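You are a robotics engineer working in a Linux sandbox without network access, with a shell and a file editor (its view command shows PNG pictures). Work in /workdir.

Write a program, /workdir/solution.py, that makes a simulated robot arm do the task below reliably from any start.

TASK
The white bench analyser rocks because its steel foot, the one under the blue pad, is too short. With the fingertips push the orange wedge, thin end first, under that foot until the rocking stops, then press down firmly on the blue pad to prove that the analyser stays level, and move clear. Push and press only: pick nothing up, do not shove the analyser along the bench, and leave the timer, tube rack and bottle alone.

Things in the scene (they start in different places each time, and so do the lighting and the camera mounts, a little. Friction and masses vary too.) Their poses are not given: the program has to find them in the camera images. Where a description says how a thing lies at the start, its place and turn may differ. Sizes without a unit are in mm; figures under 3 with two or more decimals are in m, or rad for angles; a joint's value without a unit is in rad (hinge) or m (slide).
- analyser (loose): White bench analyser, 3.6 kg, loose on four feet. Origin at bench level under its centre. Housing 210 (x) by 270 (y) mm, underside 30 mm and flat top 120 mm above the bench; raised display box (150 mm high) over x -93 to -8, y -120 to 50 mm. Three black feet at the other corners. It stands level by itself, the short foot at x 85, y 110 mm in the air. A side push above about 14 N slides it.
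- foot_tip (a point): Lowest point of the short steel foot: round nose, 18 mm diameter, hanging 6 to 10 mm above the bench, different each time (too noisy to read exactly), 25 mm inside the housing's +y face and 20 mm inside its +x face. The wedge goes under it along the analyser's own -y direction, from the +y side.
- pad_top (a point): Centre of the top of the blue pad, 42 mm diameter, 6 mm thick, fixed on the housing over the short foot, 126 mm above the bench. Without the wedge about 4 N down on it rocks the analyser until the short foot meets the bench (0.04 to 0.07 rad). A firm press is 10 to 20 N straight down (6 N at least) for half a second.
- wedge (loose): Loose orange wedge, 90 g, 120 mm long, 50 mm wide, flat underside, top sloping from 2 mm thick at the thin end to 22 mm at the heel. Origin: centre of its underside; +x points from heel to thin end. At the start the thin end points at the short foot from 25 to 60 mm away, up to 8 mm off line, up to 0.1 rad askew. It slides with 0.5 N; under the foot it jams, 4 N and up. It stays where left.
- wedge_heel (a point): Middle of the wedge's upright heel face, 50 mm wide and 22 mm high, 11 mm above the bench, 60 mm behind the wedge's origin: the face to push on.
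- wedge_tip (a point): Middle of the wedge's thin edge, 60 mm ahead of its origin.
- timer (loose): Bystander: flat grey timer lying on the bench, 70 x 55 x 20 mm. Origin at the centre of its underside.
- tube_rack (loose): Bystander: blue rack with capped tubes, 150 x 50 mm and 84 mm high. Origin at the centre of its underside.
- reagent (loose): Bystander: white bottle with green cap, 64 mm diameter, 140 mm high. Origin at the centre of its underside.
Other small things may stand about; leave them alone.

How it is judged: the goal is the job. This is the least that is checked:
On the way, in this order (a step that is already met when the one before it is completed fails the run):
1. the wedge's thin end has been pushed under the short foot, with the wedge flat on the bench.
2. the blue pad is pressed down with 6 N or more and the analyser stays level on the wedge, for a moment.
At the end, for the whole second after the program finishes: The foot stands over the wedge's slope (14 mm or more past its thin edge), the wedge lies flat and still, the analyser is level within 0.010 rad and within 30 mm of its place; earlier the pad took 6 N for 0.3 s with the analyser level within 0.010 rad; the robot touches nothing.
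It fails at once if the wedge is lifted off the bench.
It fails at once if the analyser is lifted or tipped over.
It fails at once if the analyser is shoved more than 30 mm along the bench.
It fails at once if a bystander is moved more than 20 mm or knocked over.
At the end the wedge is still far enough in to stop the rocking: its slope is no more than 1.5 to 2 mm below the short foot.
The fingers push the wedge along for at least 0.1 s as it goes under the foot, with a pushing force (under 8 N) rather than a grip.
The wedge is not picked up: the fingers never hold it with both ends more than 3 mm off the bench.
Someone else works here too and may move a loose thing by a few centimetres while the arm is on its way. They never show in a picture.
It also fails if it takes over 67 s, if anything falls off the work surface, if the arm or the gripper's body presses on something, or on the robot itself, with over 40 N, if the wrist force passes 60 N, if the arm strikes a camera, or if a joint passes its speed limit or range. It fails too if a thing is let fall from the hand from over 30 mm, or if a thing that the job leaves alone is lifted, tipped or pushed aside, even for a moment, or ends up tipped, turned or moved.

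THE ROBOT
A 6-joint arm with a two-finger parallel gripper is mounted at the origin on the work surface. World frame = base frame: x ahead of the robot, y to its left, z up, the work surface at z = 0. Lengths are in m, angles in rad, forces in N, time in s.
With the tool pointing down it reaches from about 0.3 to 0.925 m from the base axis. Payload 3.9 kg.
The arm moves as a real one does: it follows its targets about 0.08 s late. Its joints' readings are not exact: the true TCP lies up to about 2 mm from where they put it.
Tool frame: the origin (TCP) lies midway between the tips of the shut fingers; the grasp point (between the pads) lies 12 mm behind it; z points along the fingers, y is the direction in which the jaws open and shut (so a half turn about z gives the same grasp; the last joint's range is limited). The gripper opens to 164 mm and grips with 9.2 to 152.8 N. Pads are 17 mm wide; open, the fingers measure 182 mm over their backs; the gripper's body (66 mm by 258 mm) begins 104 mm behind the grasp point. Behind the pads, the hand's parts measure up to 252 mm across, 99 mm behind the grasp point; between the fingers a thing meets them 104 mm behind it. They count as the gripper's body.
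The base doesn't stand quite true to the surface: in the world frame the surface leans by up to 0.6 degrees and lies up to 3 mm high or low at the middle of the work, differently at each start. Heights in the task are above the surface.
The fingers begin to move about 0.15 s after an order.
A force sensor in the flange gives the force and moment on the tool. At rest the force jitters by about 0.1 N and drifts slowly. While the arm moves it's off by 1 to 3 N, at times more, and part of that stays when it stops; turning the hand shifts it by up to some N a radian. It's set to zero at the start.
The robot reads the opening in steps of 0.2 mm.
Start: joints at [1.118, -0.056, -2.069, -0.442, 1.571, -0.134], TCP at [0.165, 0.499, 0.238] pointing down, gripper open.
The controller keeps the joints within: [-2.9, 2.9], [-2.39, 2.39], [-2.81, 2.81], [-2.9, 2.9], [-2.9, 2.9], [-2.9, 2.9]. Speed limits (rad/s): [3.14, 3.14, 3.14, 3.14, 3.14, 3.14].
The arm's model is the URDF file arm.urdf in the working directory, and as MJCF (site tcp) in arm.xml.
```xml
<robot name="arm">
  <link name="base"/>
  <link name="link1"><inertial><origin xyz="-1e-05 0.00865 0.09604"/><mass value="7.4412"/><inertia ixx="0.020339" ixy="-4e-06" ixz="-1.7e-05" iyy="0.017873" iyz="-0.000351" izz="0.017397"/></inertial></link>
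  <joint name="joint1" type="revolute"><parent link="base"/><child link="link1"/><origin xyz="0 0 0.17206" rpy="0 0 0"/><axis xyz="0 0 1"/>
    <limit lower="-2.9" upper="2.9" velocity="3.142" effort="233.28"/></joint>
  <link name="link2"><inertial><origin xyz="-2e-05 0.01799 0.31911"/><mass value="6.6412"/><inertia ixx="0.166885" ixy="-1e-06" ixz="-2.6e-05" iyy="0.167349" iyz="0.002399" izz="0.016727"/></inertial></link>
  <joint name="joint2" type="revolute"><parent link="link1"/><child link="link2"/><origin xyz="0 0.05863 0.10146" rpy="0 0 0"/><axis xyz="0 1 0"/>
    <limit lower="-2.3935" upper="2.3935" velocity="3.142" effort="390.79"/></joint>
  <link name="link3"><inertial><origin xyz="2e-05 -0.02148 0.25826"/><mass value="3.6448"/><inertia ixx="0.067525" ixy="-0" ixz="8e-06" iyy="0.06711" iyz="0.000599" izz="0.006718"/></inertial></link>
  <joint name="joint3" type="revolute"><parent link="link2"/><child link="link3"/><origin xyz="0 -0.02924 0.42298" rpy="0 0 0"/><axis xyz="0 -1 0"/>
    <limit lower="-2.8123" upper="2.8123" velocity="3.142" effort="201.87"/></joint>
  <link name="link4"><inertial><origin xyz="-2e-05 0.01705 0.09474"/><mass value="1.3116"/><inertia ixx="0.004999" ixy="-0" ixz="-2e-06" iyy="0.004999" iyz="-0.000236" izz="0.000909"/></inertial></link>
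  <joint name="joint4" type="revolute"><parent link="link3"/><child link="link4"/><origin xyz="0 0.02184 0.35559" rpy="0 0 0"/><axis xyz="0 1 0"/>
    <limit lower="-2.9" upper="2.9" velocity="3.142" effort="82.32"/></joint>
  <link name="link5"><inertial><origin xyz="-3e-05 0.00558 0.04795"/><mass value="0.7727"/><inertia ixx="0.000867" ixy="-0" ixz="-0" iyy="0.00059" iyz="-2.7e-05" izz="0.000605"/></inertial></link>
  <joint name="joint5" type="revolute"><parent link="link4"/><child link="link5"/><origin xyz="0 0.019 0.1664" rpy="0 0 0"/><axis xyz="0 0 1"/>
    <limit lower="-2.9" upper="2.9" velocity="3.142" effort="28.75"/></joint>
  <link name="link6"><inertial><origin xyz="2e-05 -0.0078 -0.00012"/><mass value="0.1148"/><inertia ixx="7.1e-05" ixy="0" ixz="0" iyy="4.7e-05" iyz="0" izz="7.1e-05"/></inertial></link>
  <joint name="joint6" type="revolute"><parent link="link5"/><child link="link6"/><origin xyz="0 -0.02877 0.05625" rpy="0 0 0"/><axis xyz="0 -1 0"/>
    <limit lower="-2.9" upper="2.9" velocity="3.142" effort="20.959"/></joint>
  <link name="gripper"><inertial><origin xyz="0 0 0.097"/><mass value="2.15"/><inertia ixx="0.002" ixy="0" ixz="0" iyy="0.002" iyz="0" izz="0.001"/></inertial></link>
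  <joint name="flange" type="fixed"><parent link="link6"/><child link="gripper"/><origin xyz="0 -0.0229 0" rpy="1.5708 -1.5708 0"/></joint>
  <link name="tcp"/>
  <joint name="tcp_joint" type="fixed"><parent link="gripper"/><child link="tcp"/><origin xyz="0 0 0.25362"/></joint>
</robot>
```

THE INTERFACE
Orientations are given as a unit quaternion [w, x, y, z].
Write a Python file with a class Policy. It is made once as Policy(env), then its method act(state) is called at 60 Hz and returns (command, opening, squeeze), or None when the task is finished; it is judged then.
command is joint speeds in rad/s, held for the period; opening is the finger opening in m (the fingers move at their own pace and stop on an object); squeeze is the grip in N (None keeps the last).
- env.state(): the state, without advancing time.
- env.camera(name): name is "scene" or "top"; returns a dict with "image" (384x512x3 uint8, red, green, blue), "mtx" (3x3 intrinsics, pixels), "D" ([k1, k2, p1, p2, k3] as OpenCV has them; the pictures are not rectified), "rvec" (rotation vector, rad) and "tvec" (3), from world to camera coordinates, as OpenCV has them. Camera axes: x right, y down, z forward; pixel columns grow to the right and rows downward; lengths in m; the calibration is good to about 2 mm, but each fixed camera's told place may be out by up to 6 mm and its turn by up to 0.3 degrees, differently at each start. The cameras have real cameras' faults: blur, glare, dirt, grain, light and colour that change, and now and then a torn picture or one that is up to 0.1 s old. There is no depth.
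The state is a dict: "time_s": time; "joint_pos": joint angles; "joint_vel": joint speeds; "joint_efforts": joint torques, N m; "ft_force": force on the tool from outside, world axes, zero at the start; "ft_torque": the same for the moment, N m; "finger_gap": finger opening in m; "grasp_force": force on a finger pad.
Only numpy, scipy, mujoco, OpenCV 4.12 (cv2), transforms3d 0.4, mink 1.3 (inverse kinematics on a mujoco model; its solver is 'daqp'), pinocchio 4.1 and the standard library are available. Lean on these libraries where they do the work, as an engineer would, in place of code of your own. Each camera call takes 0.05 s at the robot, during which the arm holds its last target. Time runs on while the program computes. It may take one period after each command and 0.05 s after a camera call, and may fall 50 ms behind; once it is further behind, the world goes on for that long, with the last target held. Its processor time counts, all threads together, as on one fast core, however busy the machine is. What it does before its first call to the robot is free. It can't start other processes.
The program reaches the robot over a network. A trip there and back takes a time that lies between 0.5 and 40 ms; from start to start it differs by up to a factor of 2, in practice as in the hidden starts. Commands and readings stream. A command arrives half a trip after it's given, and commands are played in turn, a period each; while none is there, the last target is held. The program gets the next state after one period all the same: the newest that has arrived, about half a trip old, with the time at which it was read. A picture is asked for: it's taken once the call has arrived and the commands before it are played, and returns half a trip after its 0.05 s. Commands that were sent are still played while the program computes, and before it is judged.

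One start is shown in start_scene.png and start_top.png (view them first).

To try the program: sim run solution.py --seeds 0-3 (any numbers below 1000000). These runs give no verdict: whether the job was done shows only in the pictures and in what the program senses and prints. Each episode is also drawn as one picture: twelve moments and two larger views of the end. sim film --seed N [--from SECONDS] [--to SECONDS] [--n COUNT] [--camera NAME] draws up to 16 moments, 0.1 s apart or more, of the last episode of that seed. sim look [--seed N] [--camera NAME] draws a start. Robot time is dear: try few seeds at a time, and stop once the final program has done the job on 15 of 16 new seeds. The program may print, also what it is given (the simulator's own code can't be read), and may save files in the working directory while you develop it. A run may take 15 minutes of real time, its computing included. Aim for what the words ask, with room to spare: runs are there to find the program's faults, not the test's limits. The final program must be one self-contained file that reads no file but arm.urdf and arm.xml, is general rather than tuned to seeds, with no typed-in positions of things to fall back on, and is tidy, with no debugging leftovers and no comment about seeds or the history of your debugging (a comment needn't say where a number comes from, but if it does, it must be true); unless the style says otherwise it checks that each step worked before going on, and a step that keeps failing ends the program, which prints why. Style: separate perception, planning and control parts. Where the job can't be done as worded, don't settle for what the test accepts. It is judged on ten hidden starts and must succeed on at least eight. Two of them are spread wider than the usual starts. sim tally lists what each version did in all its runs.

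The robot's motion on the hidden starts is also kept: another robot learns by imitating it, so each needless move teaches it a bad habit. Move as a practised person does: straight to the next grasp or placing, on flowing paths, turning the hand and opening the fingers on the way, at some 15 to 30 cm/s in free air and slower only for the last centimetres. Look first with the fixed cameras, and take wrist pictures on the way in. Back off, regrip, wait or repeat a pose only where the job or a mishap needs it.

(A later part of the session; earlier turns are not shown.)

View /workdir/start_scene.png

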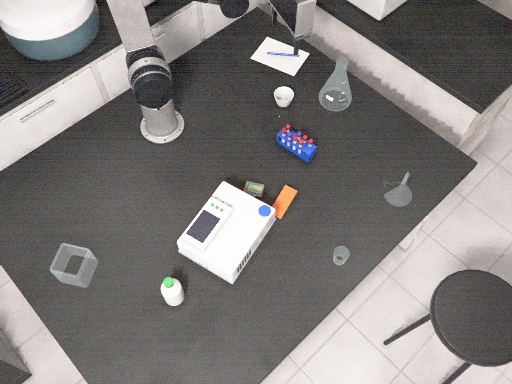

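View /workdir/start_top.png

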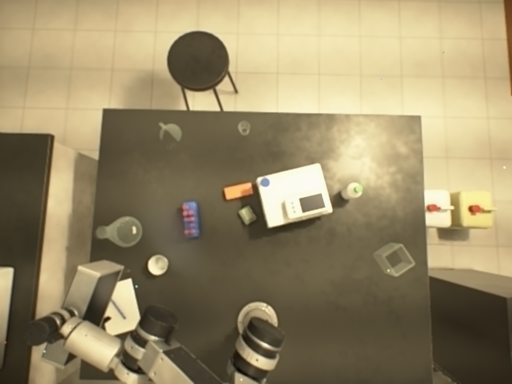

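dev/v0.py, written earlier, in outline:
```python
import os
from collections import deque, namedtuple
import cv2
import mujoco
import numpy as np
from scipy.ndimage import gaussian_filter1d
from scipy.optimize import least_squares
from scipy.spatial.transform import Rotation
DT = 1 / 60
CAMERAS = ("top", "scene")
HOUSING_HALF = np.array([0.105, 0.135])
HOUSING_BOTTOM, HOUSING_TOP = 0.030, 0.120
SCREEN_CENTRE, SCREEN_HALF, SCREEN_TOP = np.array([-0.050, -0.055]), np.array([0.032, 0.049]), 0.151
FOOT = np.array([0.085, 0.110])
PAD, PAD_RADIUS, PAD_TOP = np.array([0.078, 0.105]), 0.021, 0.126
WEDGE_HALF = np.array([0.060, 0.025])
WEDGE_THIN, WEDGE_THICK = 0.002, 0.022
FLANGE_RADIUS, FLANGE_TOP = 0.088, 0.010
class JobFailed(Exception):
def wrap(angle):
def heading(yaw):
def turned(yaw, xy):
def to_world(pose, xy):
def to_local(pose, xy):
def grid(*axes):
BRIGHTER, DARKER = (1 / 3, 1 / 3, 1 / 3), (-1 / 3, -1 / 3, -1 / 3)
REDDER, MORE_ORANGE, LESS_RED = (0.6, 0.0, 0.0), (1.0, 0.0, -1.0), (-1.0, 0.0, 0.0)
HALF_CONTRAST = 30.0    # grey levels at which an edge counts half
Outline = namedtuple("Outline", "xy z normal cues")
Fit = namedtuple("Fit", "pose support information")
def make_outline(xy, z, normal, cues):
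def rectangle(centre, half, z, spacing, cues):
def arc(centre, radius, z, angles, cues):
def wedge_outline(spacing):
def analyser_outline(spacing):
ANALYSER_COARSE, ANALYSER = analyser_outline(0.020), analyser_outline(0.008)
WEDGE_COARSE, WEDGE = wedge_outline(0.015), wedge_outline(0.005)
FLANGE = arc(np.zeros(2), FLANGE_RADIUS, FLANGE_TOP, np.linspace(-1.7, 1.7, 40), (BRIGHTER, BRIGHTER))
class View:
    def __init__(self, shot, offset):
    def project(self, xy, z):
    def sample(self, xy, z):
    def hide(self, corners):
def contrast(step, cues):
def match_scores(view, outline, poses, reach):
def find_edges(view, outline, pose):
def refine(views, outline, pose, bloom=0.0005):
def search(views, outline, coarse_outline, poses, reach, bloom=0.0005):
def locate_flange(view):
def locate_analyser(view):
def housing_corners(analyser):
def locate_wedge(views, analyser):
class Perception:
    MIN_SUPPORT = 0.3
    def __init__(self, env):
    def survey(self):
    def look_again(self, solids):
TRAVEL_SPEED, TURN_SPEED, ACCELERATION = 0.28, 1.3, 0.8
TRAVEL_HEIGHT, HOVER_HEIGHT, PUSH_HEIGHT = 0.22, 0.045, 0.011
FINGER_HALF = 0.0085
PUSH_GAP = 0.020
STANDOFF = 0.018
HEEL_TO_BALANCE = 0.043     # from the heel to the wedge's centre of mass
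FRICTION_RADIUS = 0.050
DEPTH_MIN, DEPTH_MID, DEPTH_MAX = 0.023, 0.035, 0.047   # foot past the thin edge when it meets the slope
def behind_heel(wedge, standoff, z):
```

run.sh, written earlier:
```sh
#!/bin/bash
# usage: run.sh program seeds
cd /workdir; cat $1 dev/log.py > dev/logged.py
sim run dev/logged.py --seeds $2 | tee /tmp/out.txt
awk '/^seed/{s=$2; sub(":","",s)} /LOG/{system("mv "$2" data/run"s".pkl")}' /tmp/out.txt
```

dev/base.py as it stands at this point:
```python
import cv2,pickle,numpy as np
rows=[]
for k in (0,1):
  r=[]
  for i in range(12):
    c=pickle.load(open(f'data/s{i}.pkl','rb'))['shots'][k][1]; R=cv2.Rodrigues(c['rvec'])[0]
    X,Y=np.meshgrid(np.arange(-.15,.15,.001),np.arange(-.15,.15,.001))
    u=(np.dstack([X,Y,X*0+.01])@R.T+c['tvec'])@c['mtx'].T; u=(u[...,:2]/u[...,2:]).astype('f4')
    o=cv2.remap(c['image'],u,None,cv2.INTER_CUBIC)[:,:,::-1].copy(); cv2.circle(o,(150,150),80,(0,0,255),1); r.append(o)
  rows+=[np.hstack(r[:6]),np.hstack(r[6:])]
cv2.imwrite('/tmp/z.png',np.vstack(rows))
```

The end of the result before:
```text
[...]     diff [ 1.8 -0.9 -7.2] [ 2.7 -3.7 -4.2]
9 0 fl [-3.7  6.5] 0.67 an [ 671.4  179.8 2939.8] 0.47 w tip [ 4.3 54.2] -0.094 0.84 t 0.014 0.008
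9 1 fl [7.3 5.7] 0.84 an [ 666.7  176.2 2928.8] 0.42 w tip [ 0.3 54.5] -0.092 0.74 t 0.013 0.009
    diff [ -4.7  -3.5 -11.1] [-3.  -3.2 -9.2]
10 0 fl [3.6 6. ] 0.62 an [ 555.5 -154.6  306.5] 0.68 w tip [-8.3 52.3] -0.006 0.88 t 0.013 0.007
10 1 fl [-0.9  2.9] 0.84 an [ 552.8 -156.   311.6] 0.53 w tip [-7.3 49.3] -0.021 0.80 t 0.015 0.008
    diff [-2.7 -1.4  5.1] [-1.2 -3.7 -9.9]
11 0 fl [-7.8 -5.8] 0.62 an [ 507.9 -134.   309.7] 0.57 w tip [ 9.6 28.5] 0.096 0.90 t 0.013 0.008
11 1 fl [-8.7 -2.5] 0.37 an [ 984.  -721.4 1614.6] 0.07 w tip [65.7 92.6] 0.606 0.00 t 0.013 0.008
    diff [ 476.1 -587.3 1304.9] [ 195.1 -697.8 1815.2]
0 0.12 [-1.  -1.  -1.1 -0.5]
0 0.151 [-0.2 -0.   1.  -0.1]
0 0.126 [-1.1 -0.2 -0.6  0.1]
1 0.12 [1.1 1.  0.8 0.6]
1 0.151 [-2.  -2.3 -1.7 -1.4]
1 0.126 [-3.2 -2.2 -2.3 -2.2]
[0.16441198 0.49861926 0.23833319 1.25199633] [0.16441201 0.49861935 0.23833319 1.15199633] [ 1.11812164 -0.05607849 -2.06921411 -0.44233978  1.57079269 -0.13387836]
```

```bash
cd /workdir; dev/run.sh dev/v0.py 0-3; cat > dev/plot.py <<'E'
import sys,pickle,numpy as np,cv2
try:
    import matplotlib; matplotlib.use('Agg'); import matplotlib.pyplot as plt
except Exception as e: print(e); sys.exit()
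seeds=sys.argv[1:]; fig,ax=plt.subplots(3,len(seeds),figsize=(5*len(seeds),11),squeeze=False)
for j,s in enumerate(seeds):
    L=pickle.load(open(f'data/run{s}.pkl','rb'))['log']; g=lambda k:np.array([l[k] for l in L]); t=g('time_s')
    ax[0,j].plot(t,g('ft_force')); ax[0,j].set_title(s); ax[0,j].grid()
    ax[1,j].plot(t[3:],np.linalg.norm(g('tcp')[3:]-g('tcp')[:-3],axis=1)/np.maximum(t[3:]-t[:-3],.01)); ax[1,j].plot(t,g('tcp')[:,2]); ax[1,j].grid()
    ax[2,j].plot(t,(g('hand')[:,:3]-g('tcp'))*1e3); ax[2,j].set_ylim(-5,5); ax[2,j].grid()
plt.tight_layout(); plt.savefig('/tmp/z.png',dpi=90)
E
python dev/plot.py 0 1 2 3; ls pics
```

```text
seed 0: ran (14.36 s)
  peaks (forces smoothed over 0.04 s; joint_speed as a share of its limit): {'wrist_N': 22.87, 'joint_speed': 0.33}
  printed:
    True [ 0.438 -0.078  0.076] [ 0.512  0.146 -1.472] [-0.0485 -0.0084]
    look [ 0.0001 -0.0002  0.0028] 0.68 [-0.0004  0.0005 -0.0065] 0.59
    plan 0.049081810512370525 -0.04873559036356138 -0.35290615068577647
    depth 0.042663971514893664
    look [-0.0003 -0.0001  0.0005] 0.66 [ 0.0033 -0.0917 -0.0098] 0.76
    LOG data/r_1799214368_4934.pkl
seed 1: ran (17.48 s)
  peaks (forces smoothed over 0.04 s; joint_speed as a share of its limit): {'wrist_N': 19.18, 'joint_speed': 0.27}
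  printed:
    True [ 0.52   0.118 -2.152] [ 0.659 -0.073 -3.717] [-0.0521  0.0008]
    look [-0.0007  0.     -0.0031] 0.66 [-0.0748 -0.0445  0.0083] 0.72
    plan 0.012916889202757686 -0.24999999999999997 -3.9999999999999996
    depth 0.06201044472486343
    look [ 0.0005 -0.0002 -0.0084] 0.66 [ 0.0747  0.0443 -0.0051] 0.85
    LOG data/r_1799214370_4935.pkl
seed 2: ran (14.93 s)
  peaks (forces smoothed over 0.04 s; joint_speed as a share of its limit): {'wrist_N': 39.39, 'joint_speed': 0.44}
  printed:
    True [ 0.635 -0.024  2.447] [ 0.438 -0.12   0.838] [-0.0298 -0.0016]
    look [-0.     -0.0001  0.0002] 0.6 [ 0.0004  0.0005 -0.0027] 0.67
    plan 0.029238082079395114 -0.04928631111776895 0.47524255307643926
    depth 0.04186736013518516
    look [-0.0003  0.0006 -0.0033] 0.6 [0.0479 0.0525 0.0328] 0.91
    LOG data/r_1799214369_4936.pkl
seed 3: ran (15.56 s)
  peaks (forces smoothed over 0.04 s; joint_speed as a share of its limit): {'wrist_N': 33.11, 'joint_speed': 0.31}
  printed:
    True [ 0.452  0.042 -2.53 ] [ 0.504 -0.178 -4.054] [-0.0407 -0.0036]
    look [-0.0001 -0.0001 -0.0019] 0.49 [ 0.0088 -0.009  -0.0023] 0.53
    plan 0.0531770214106386 0.019755210720672246 -0.4841184831364474
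    depth 0.027934611019686112
    look [-0.0001 -0.0004 -0.0006] 0.54 [-0.0465  0.0567 -0.0122] 0.64
    LOG data/r_1799214369_4938.pkl
seed 0 drawn, picture: /workdir/pics/film_16_0.png
seed 1 drawn, picture: /workdir/pics/film_16_1.png
seed 2 drawn, picture: /workdir/pics/film_16_2.png
seed 3 drawn, picture: /workdir/pics/film_16_3.png
4 run
No module named 'matplotlib'
film_16_0.png
film_16_1.png
film_16_2.png
film_16_3.png
```

```bash
cd /workdir; cat > dev/plot.py <<'E'
import sys,pickle,numpy as np,cv2
def panel(t,Y,lo,hi,step,title,W=640,H=300):
    im=np.full((H,W,3),255,'u1'); X=lambda t_:(t_-t[0])/(t[-1]-t[0])*W; y=lambda v:H-(v-lo)/(hi-lo)*H
    for v in np.arange(lo,hi,step): cv2.line(im,(0,int(y(v))),(W,int(y(v))),(220,)*3); cv2.putText(im,'%g'%round(v,3),(0,int(y(v))),0,.35,(0,0,0))
    for v in range(int(t[0])+1,int(t[-1])+1): cv2.line(im,(int(X(v)),0),(int(X(v)),H),(220,)*3); cv2.putText(im,str(v),(int(X(v)),H-3),0,.35,(0,0,0))
    for k,c in zip(Y.T,[(0,0,255),(0,160,0),(255,0,0),(0,0,0)]): cv2.polylines(im,[np.int32(np.c_[X(t),y(k)])],False,c)
    cv2.putText(im,title,(W//2,14),0,.5,(0,0,0)); return im
cols=[]
for s in sys.argv[1:]:
    L=pickle.load(open(f'data/run{s}.pkl','rb'))['log']; g=lambda k:np.array([l[k] for l in L]); t=g('time_s')
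    F=g('ft_force'); y=g('hand')[:,3]; F=np.c_[F[:,0]*np.cos(y)+F[:,1]*np.sin(y),-F[:,0]*np.sin(y)+F[:,1]*np.cos(y),F[:,2]]
    v=np.linalg.norm(g('tcp')[3:]-g('tcp')[:-3],axis=1)/np.maximum(t[3:]-t[:-3],.01)
    cols.append(np.vstack([panel(t,F,-12,24,2,'force '+s,H=480),panel(t[3:],np.c_[v,g('tcp')[3:,2]],0,.4,.05,'speed,z'),panel(t,(g('hand')[:,:3]-g('tcp'))*1e3,-4,4,1,'track')]))
cv2.imwrite('/tmp/z.png',np.hstack(cols))
E
python dev/plot.py 0 2 3; python - <<'E'
import sys,pickle; sys.path.insert(0,'dev')
from v0 import *
a=Arm(); rows=[]
for s in range(4):
    r=[]
    for n,c,st in pickle.load(open(f'data/run{s}.pkl','rb'))['shots'][2:6]:
        a.state=st; v=View(c,np.zeros(2)); [v.hide(x) for x in a.solids()]; im=c['image'][:,:,::-1].copy()
        cv2.drawContours(im,cv2.findContours(1-v.clear,0,1)[0],-1,(0,255,0)); r.append(im)
    rows.append(np.hstack(r))
cv2.imwrite('/tmp/y.png',np.vstack(rows))
E
```

View /tmp/z.png

View /tmp/y.png

View /workdir/pics/film_16_3.png

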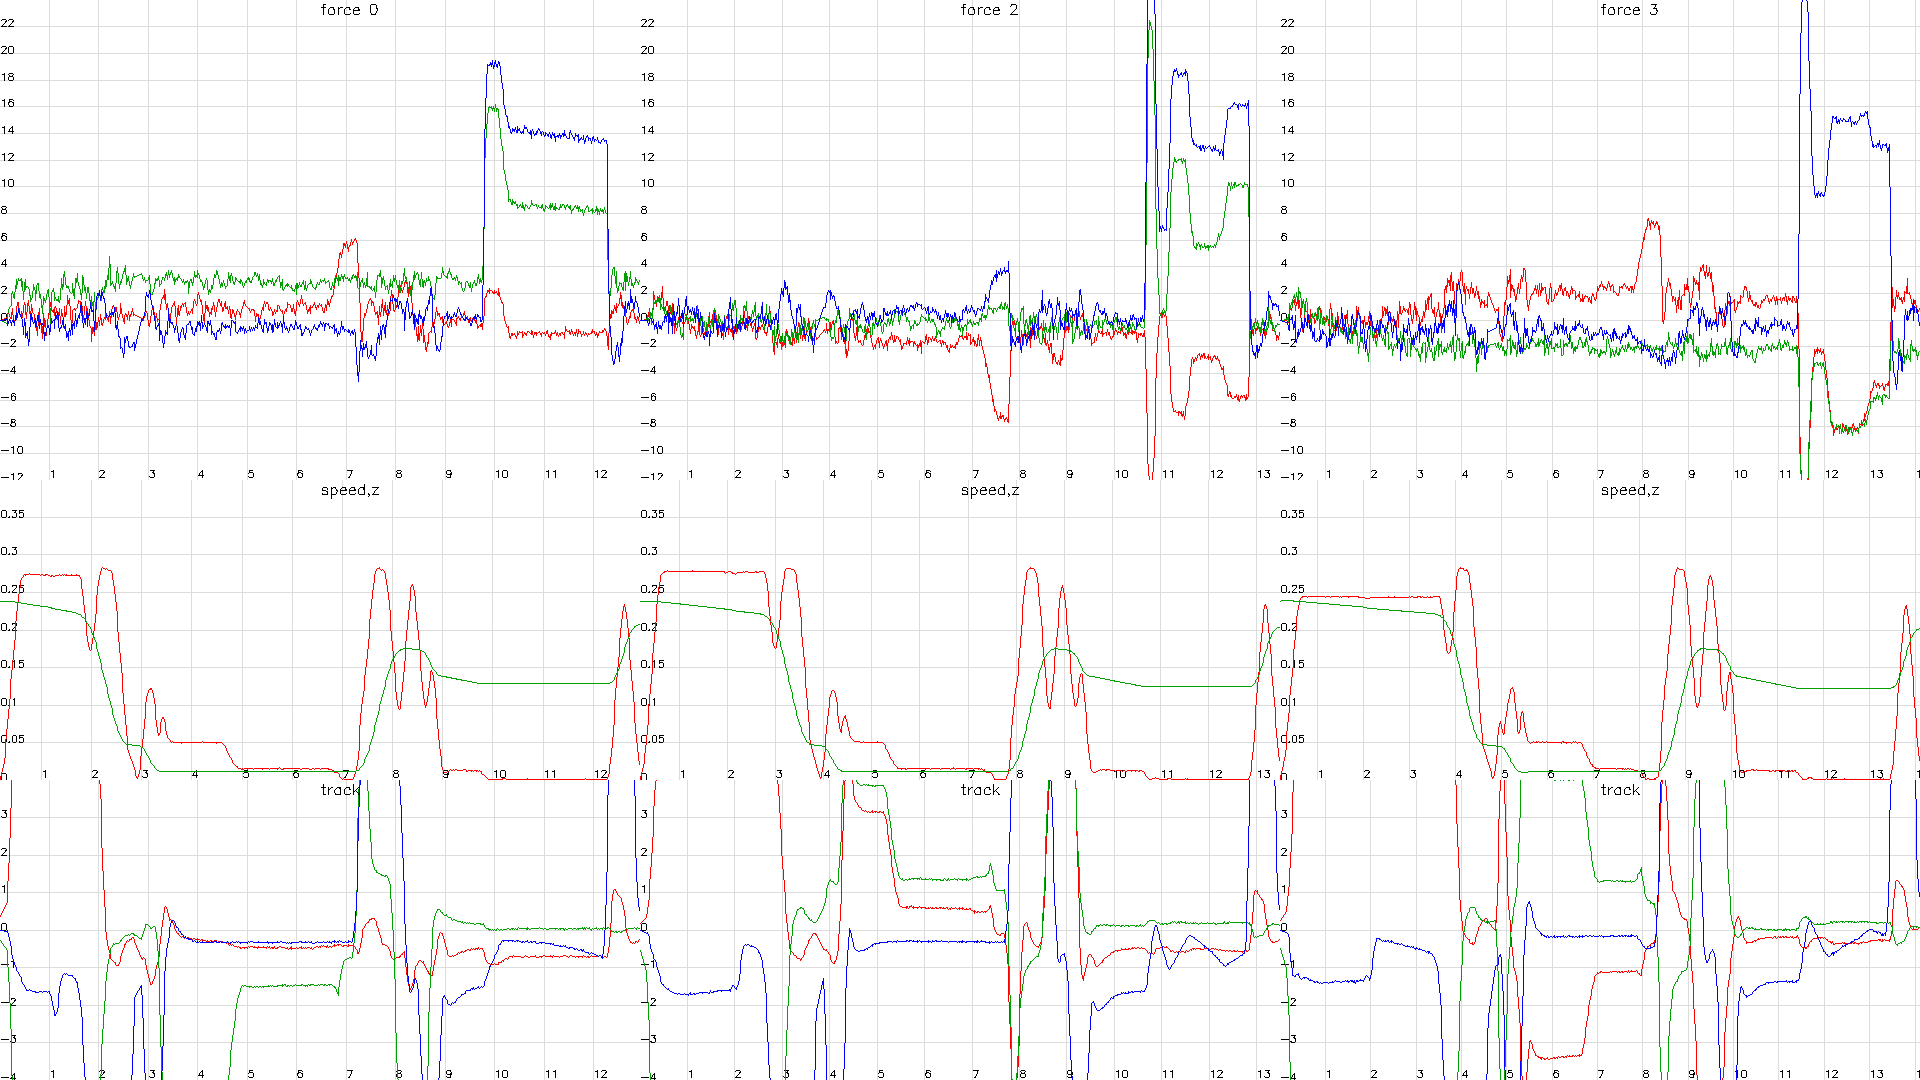

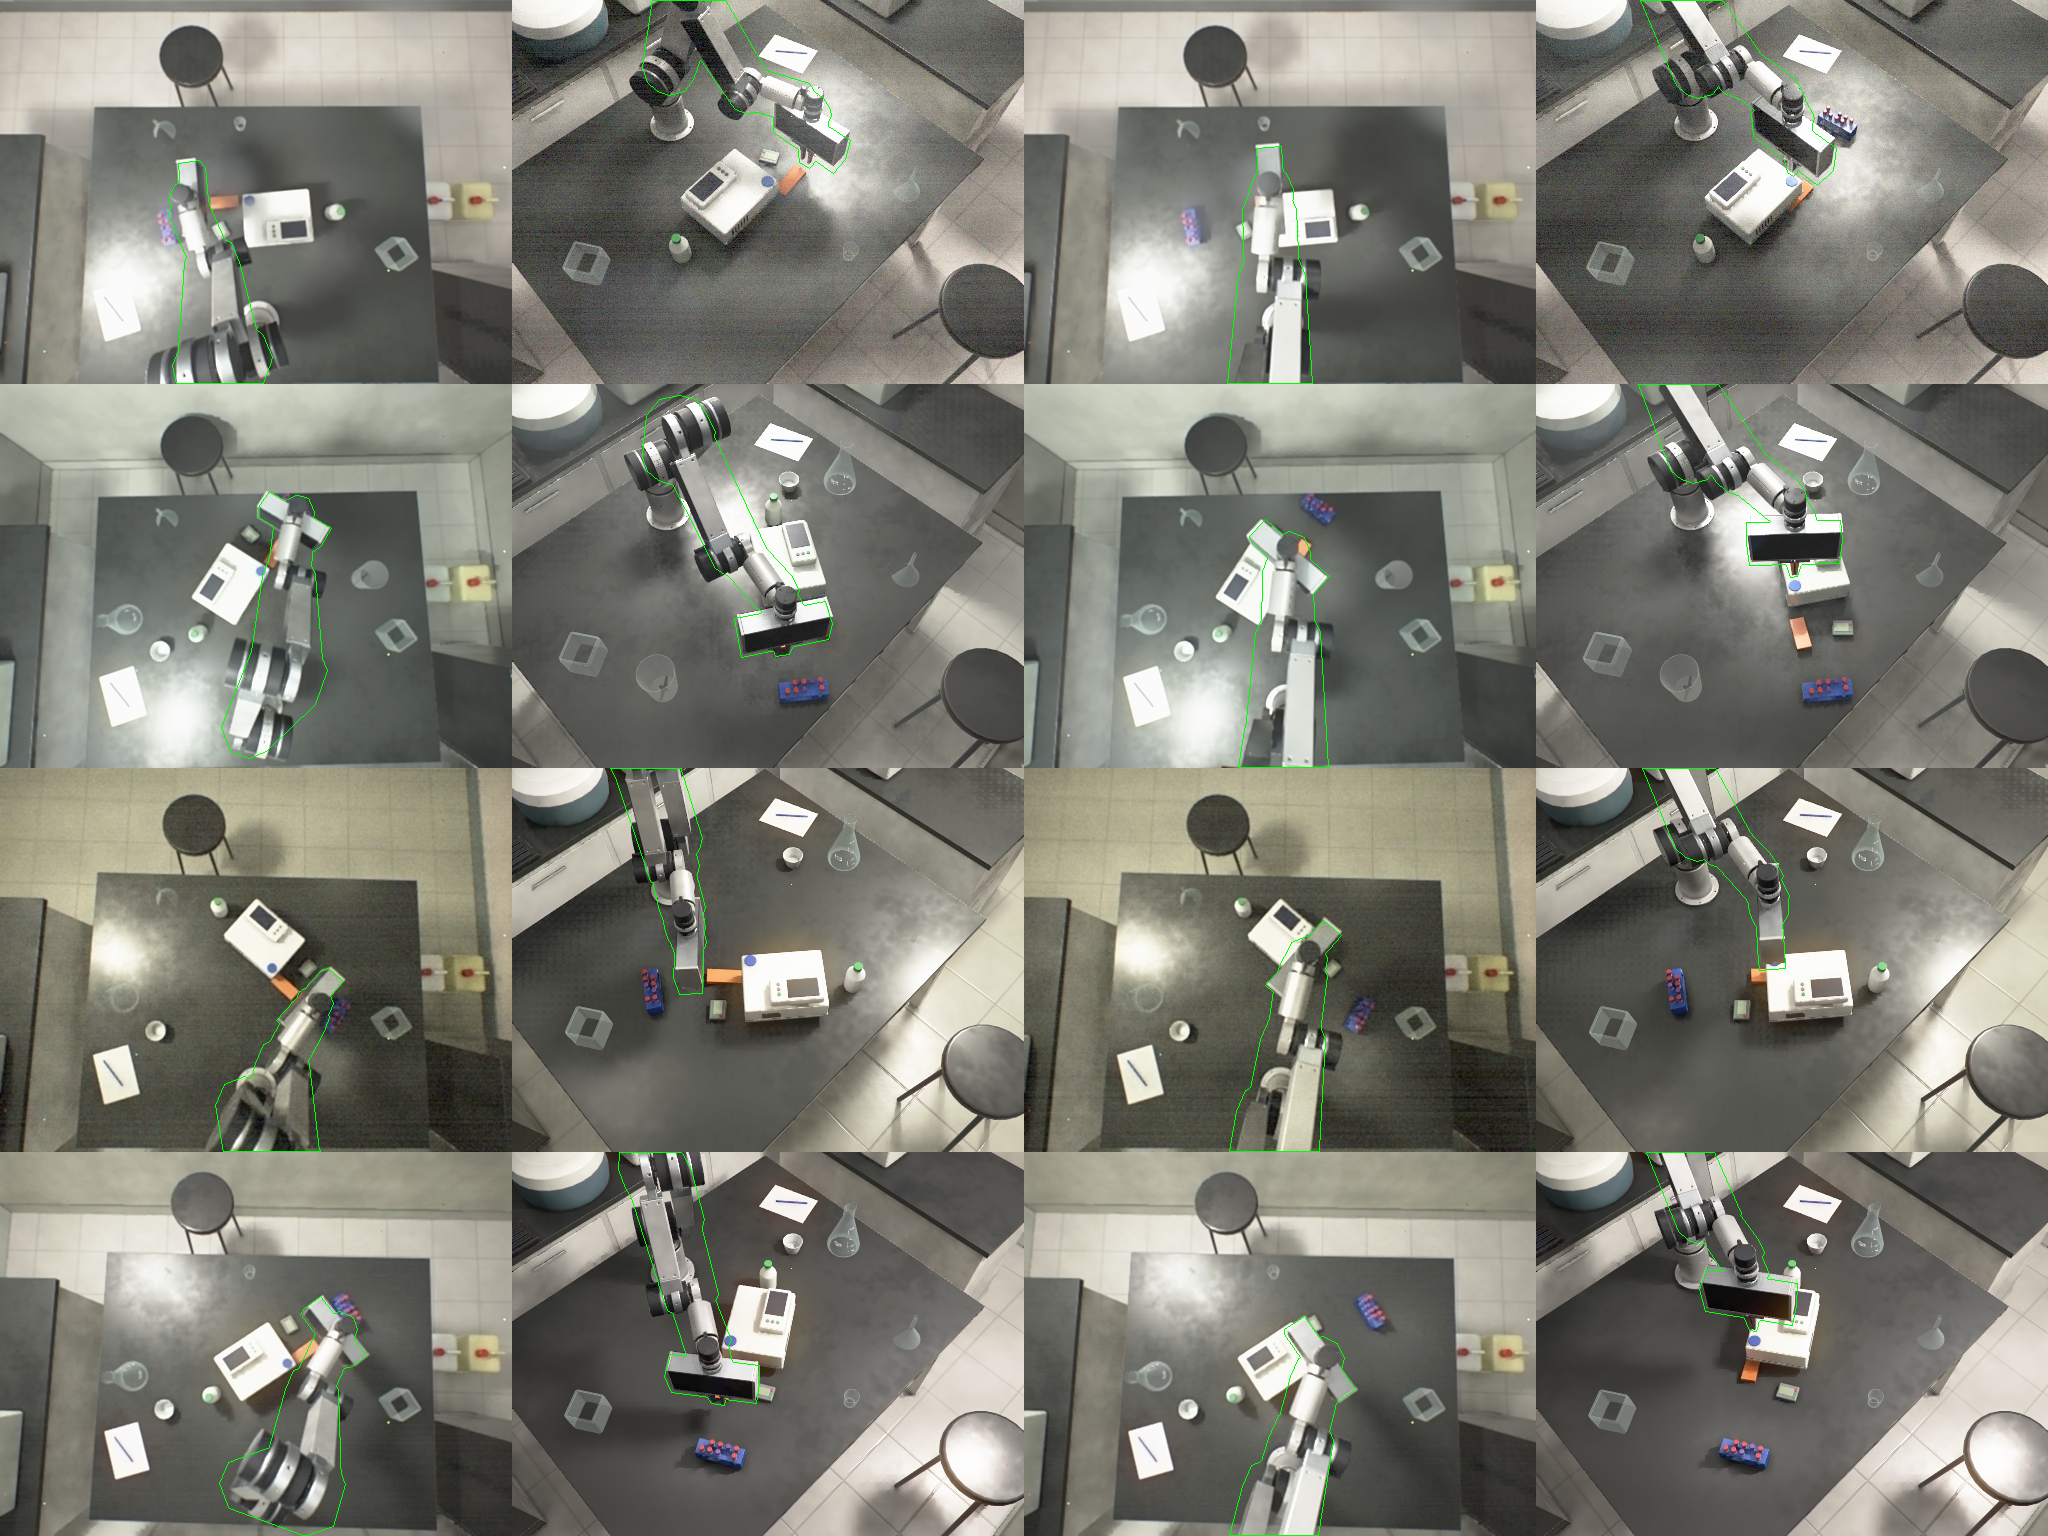

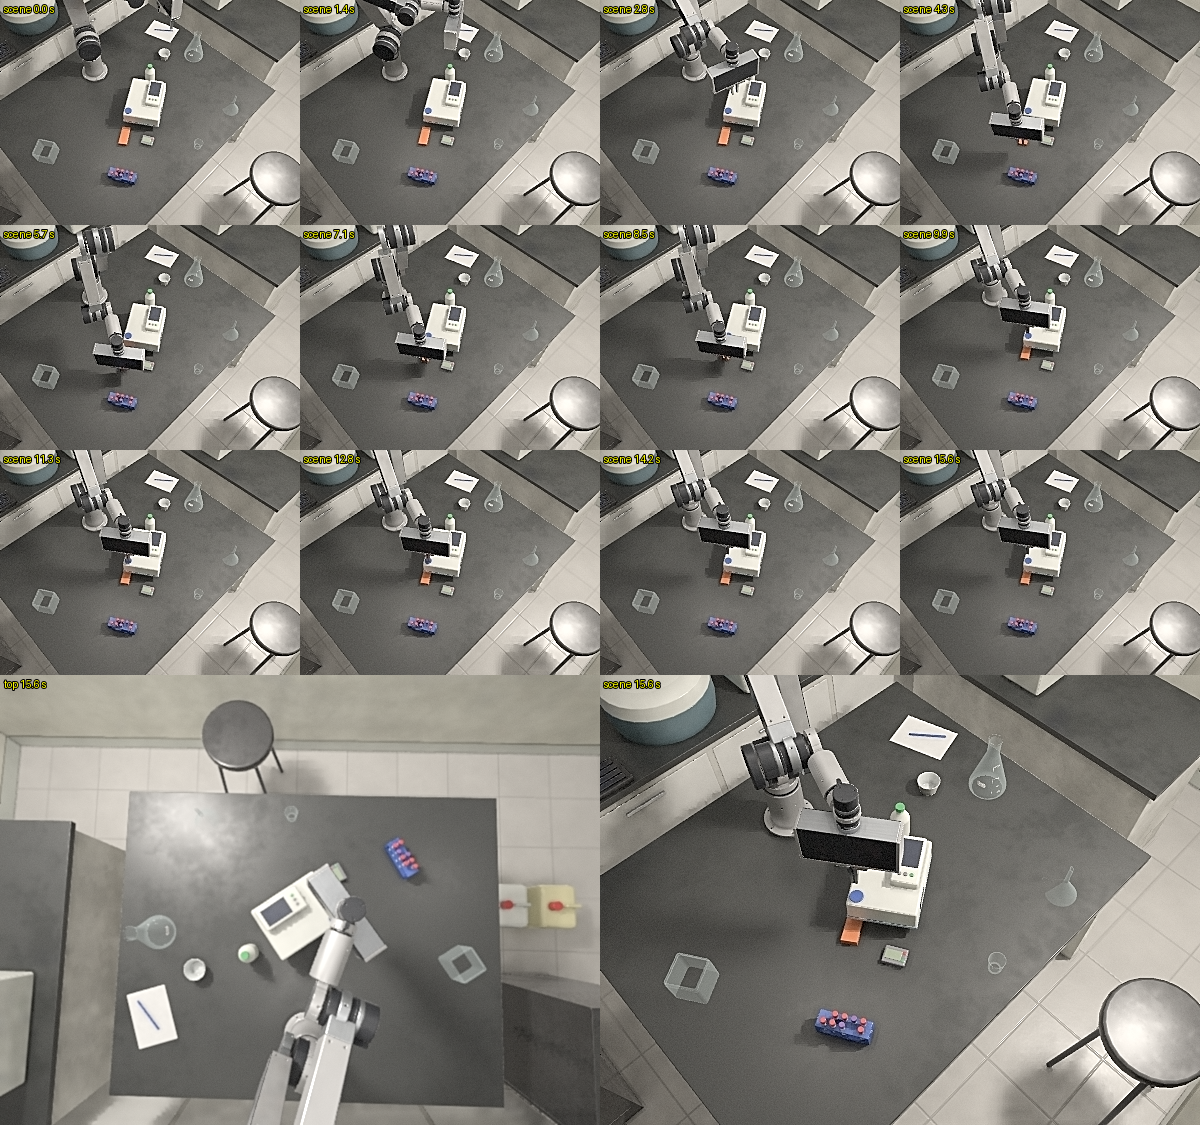

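```bash
cd /workdir; cp dev/v0.py dev/probe.py; cat >> dev/probe.py <<'E'

    def run(self):
        arm, eyes = self.arm, self.eyes
        self.phase = 0
        print(eyes.survey(), eyes.analyser.round(3), eyes.wedge.round(3), np.round(foot_on_wedge(eyes.analyser, eyes.wedge), 4))
        goal = behind_heel(eyes.wedge, 0.03, 0.035)
        neutral = arm.hand[3] + arm.target[5] + np.arctan2(goal[1], goal[0]) - np.arctan2(arm.hand[1], arm.hand[0])
        goal[3] += np.pi * np.round(((arm.hand[3] + neutral) / 2 - goal[3]) / np.pi)
        path = flowing_path(route_over(arm.hand, goal, TRAVEL_HEIGHT, 0), 0.04)
        for i, h in enumerate(path):
            yield arm.step(h)
            if (len(path) - i) % 18 == 1:
                eyes.env.camera("top"); eyes.env.camera("scene")
        yield from arm.hold(0.3)
        away = np.r_[goal[:2] + [-0.1, 0.25], 0.26, goal[3]]
        yield from arm.follow(flowing_path([goal, np.r_[goal[:2], 0.26, goal[3]], away], 0.03, 0.4))
        yield from arm.hold(0.15)
        eyes.look_again(arm.solids())
E
dev/run.sh dev/probe.py 12-23 | grep -v -e LOG -e peaks -e printed -e drawn
```

```text
seed 12: ran (9.03 s)
    True [0.627 0.006 2.434] [ 0.425 -0.108  0.944] [-0.0477 -0.003 ]
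    look [-0.     -0.     -0.0002] 0.58 [-0.      0.     -0.0005] 0.63
seed 13: ran (8.88 s)
    True [0.536 0.231 3.131] [0.44  0.017 1.64 ] [-0.0442 -0.0172]
    look [-0.0001 -0.0001  0.0002] 0.65 [-0.      0.0002 -0.0043] 0.53
seed 14: ran (10.08 s)
    True [ 0.451  0.156 -2.628] [ 0.485 -0.079 -4.205] [-0.0516 -0.0005]
    look [-0.0003  0.0001  0.0001] 0.54 [-0.      0.0001 -0.0002] 0.67
seed 15: ran (8.67 s)
    True [ 0.666 -0.116  0.805] [ 0.562  0.096 -0.78 ] [-0.0513  0.0063]
    look [-0.     -0.     -0.0001] 0.57 [-0.0001  0.      0.0027] 0.68
seed 16: ran (8.4 s)
    True [ 0.653 -0.082  1.066] [ 0.493  0.095 -0.599] [-0.0539  0.0183]
    look [ 0.     -0.      0.0004] 0.6 [-0.0001  0.0001  0.0013] 0.75
seed 17: ran (9.5 s)
    True [ 0.416 -0.152 -1.046] [ 0.638 -0.117 -2.557] [-0.0404 -0.0019]
    look [-0.     -0.0002 -0.0009] 0.58 [ 0.0001  0.     -0.001 ] 0.57
seed 18: ran (7.62 s)
    True [ 0.523 -0.063  0.544] [ 0.483  0.168 -1.025] [-0.048  -0.0011]
    look [-0.0003 -0.0002 -0.0004] 0.63 [ 0.0001 -0.0001 -0.0018] 0.74
seed 19: ran (7.57 s)
    True [0.512 0.014 0.208] [ 0.552  0.251 -1.389] [-0.0538 -0.0001]
    look [ 0.  0. -0.] 0.61 [-0.     -0.0001 -0.003 ] 0.57
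seed 20: ran (9.82 s)
    True [ 0.433  0.084 -1.85 ] [ 0.602 -0.046 -3.379] [-0.0283  0.0028]
    look [0.     0.0004 0.0058] 0.58 [ 0.0001 -0.     -0.002 ] 0.7
seed 21: ran (8.23 s)
    True [ 0.6   -0.088  0.164] [ 0.656  0.135 -1.311] [-0.0397 -0.0165]
    look [-0.     -0.      0.0001] 0.64 [ 0.0002 -0.0002  0.0045] 0.51
seed 22: ran (8.42 s)
    True [ 0.442 -0.088 -0.341] [ 0.603  0.093 -2.016] [-0.0547  0.0051]
    look [-0.0005 -0.0002 -0.0017] 0.59 [ 0.0002 -0.0002  0.0029] 0.53
seed 23: ran (9.18 s)
    True [ 0.604  0.221 -3.034] [ 0.534  0.01  -4.564] [-0.0325 -0.0106]
    look [-0.0005 -0.0001  0.0021] 0.5 [-0.      0.0002 -0.0033] 0.65
12 run
```

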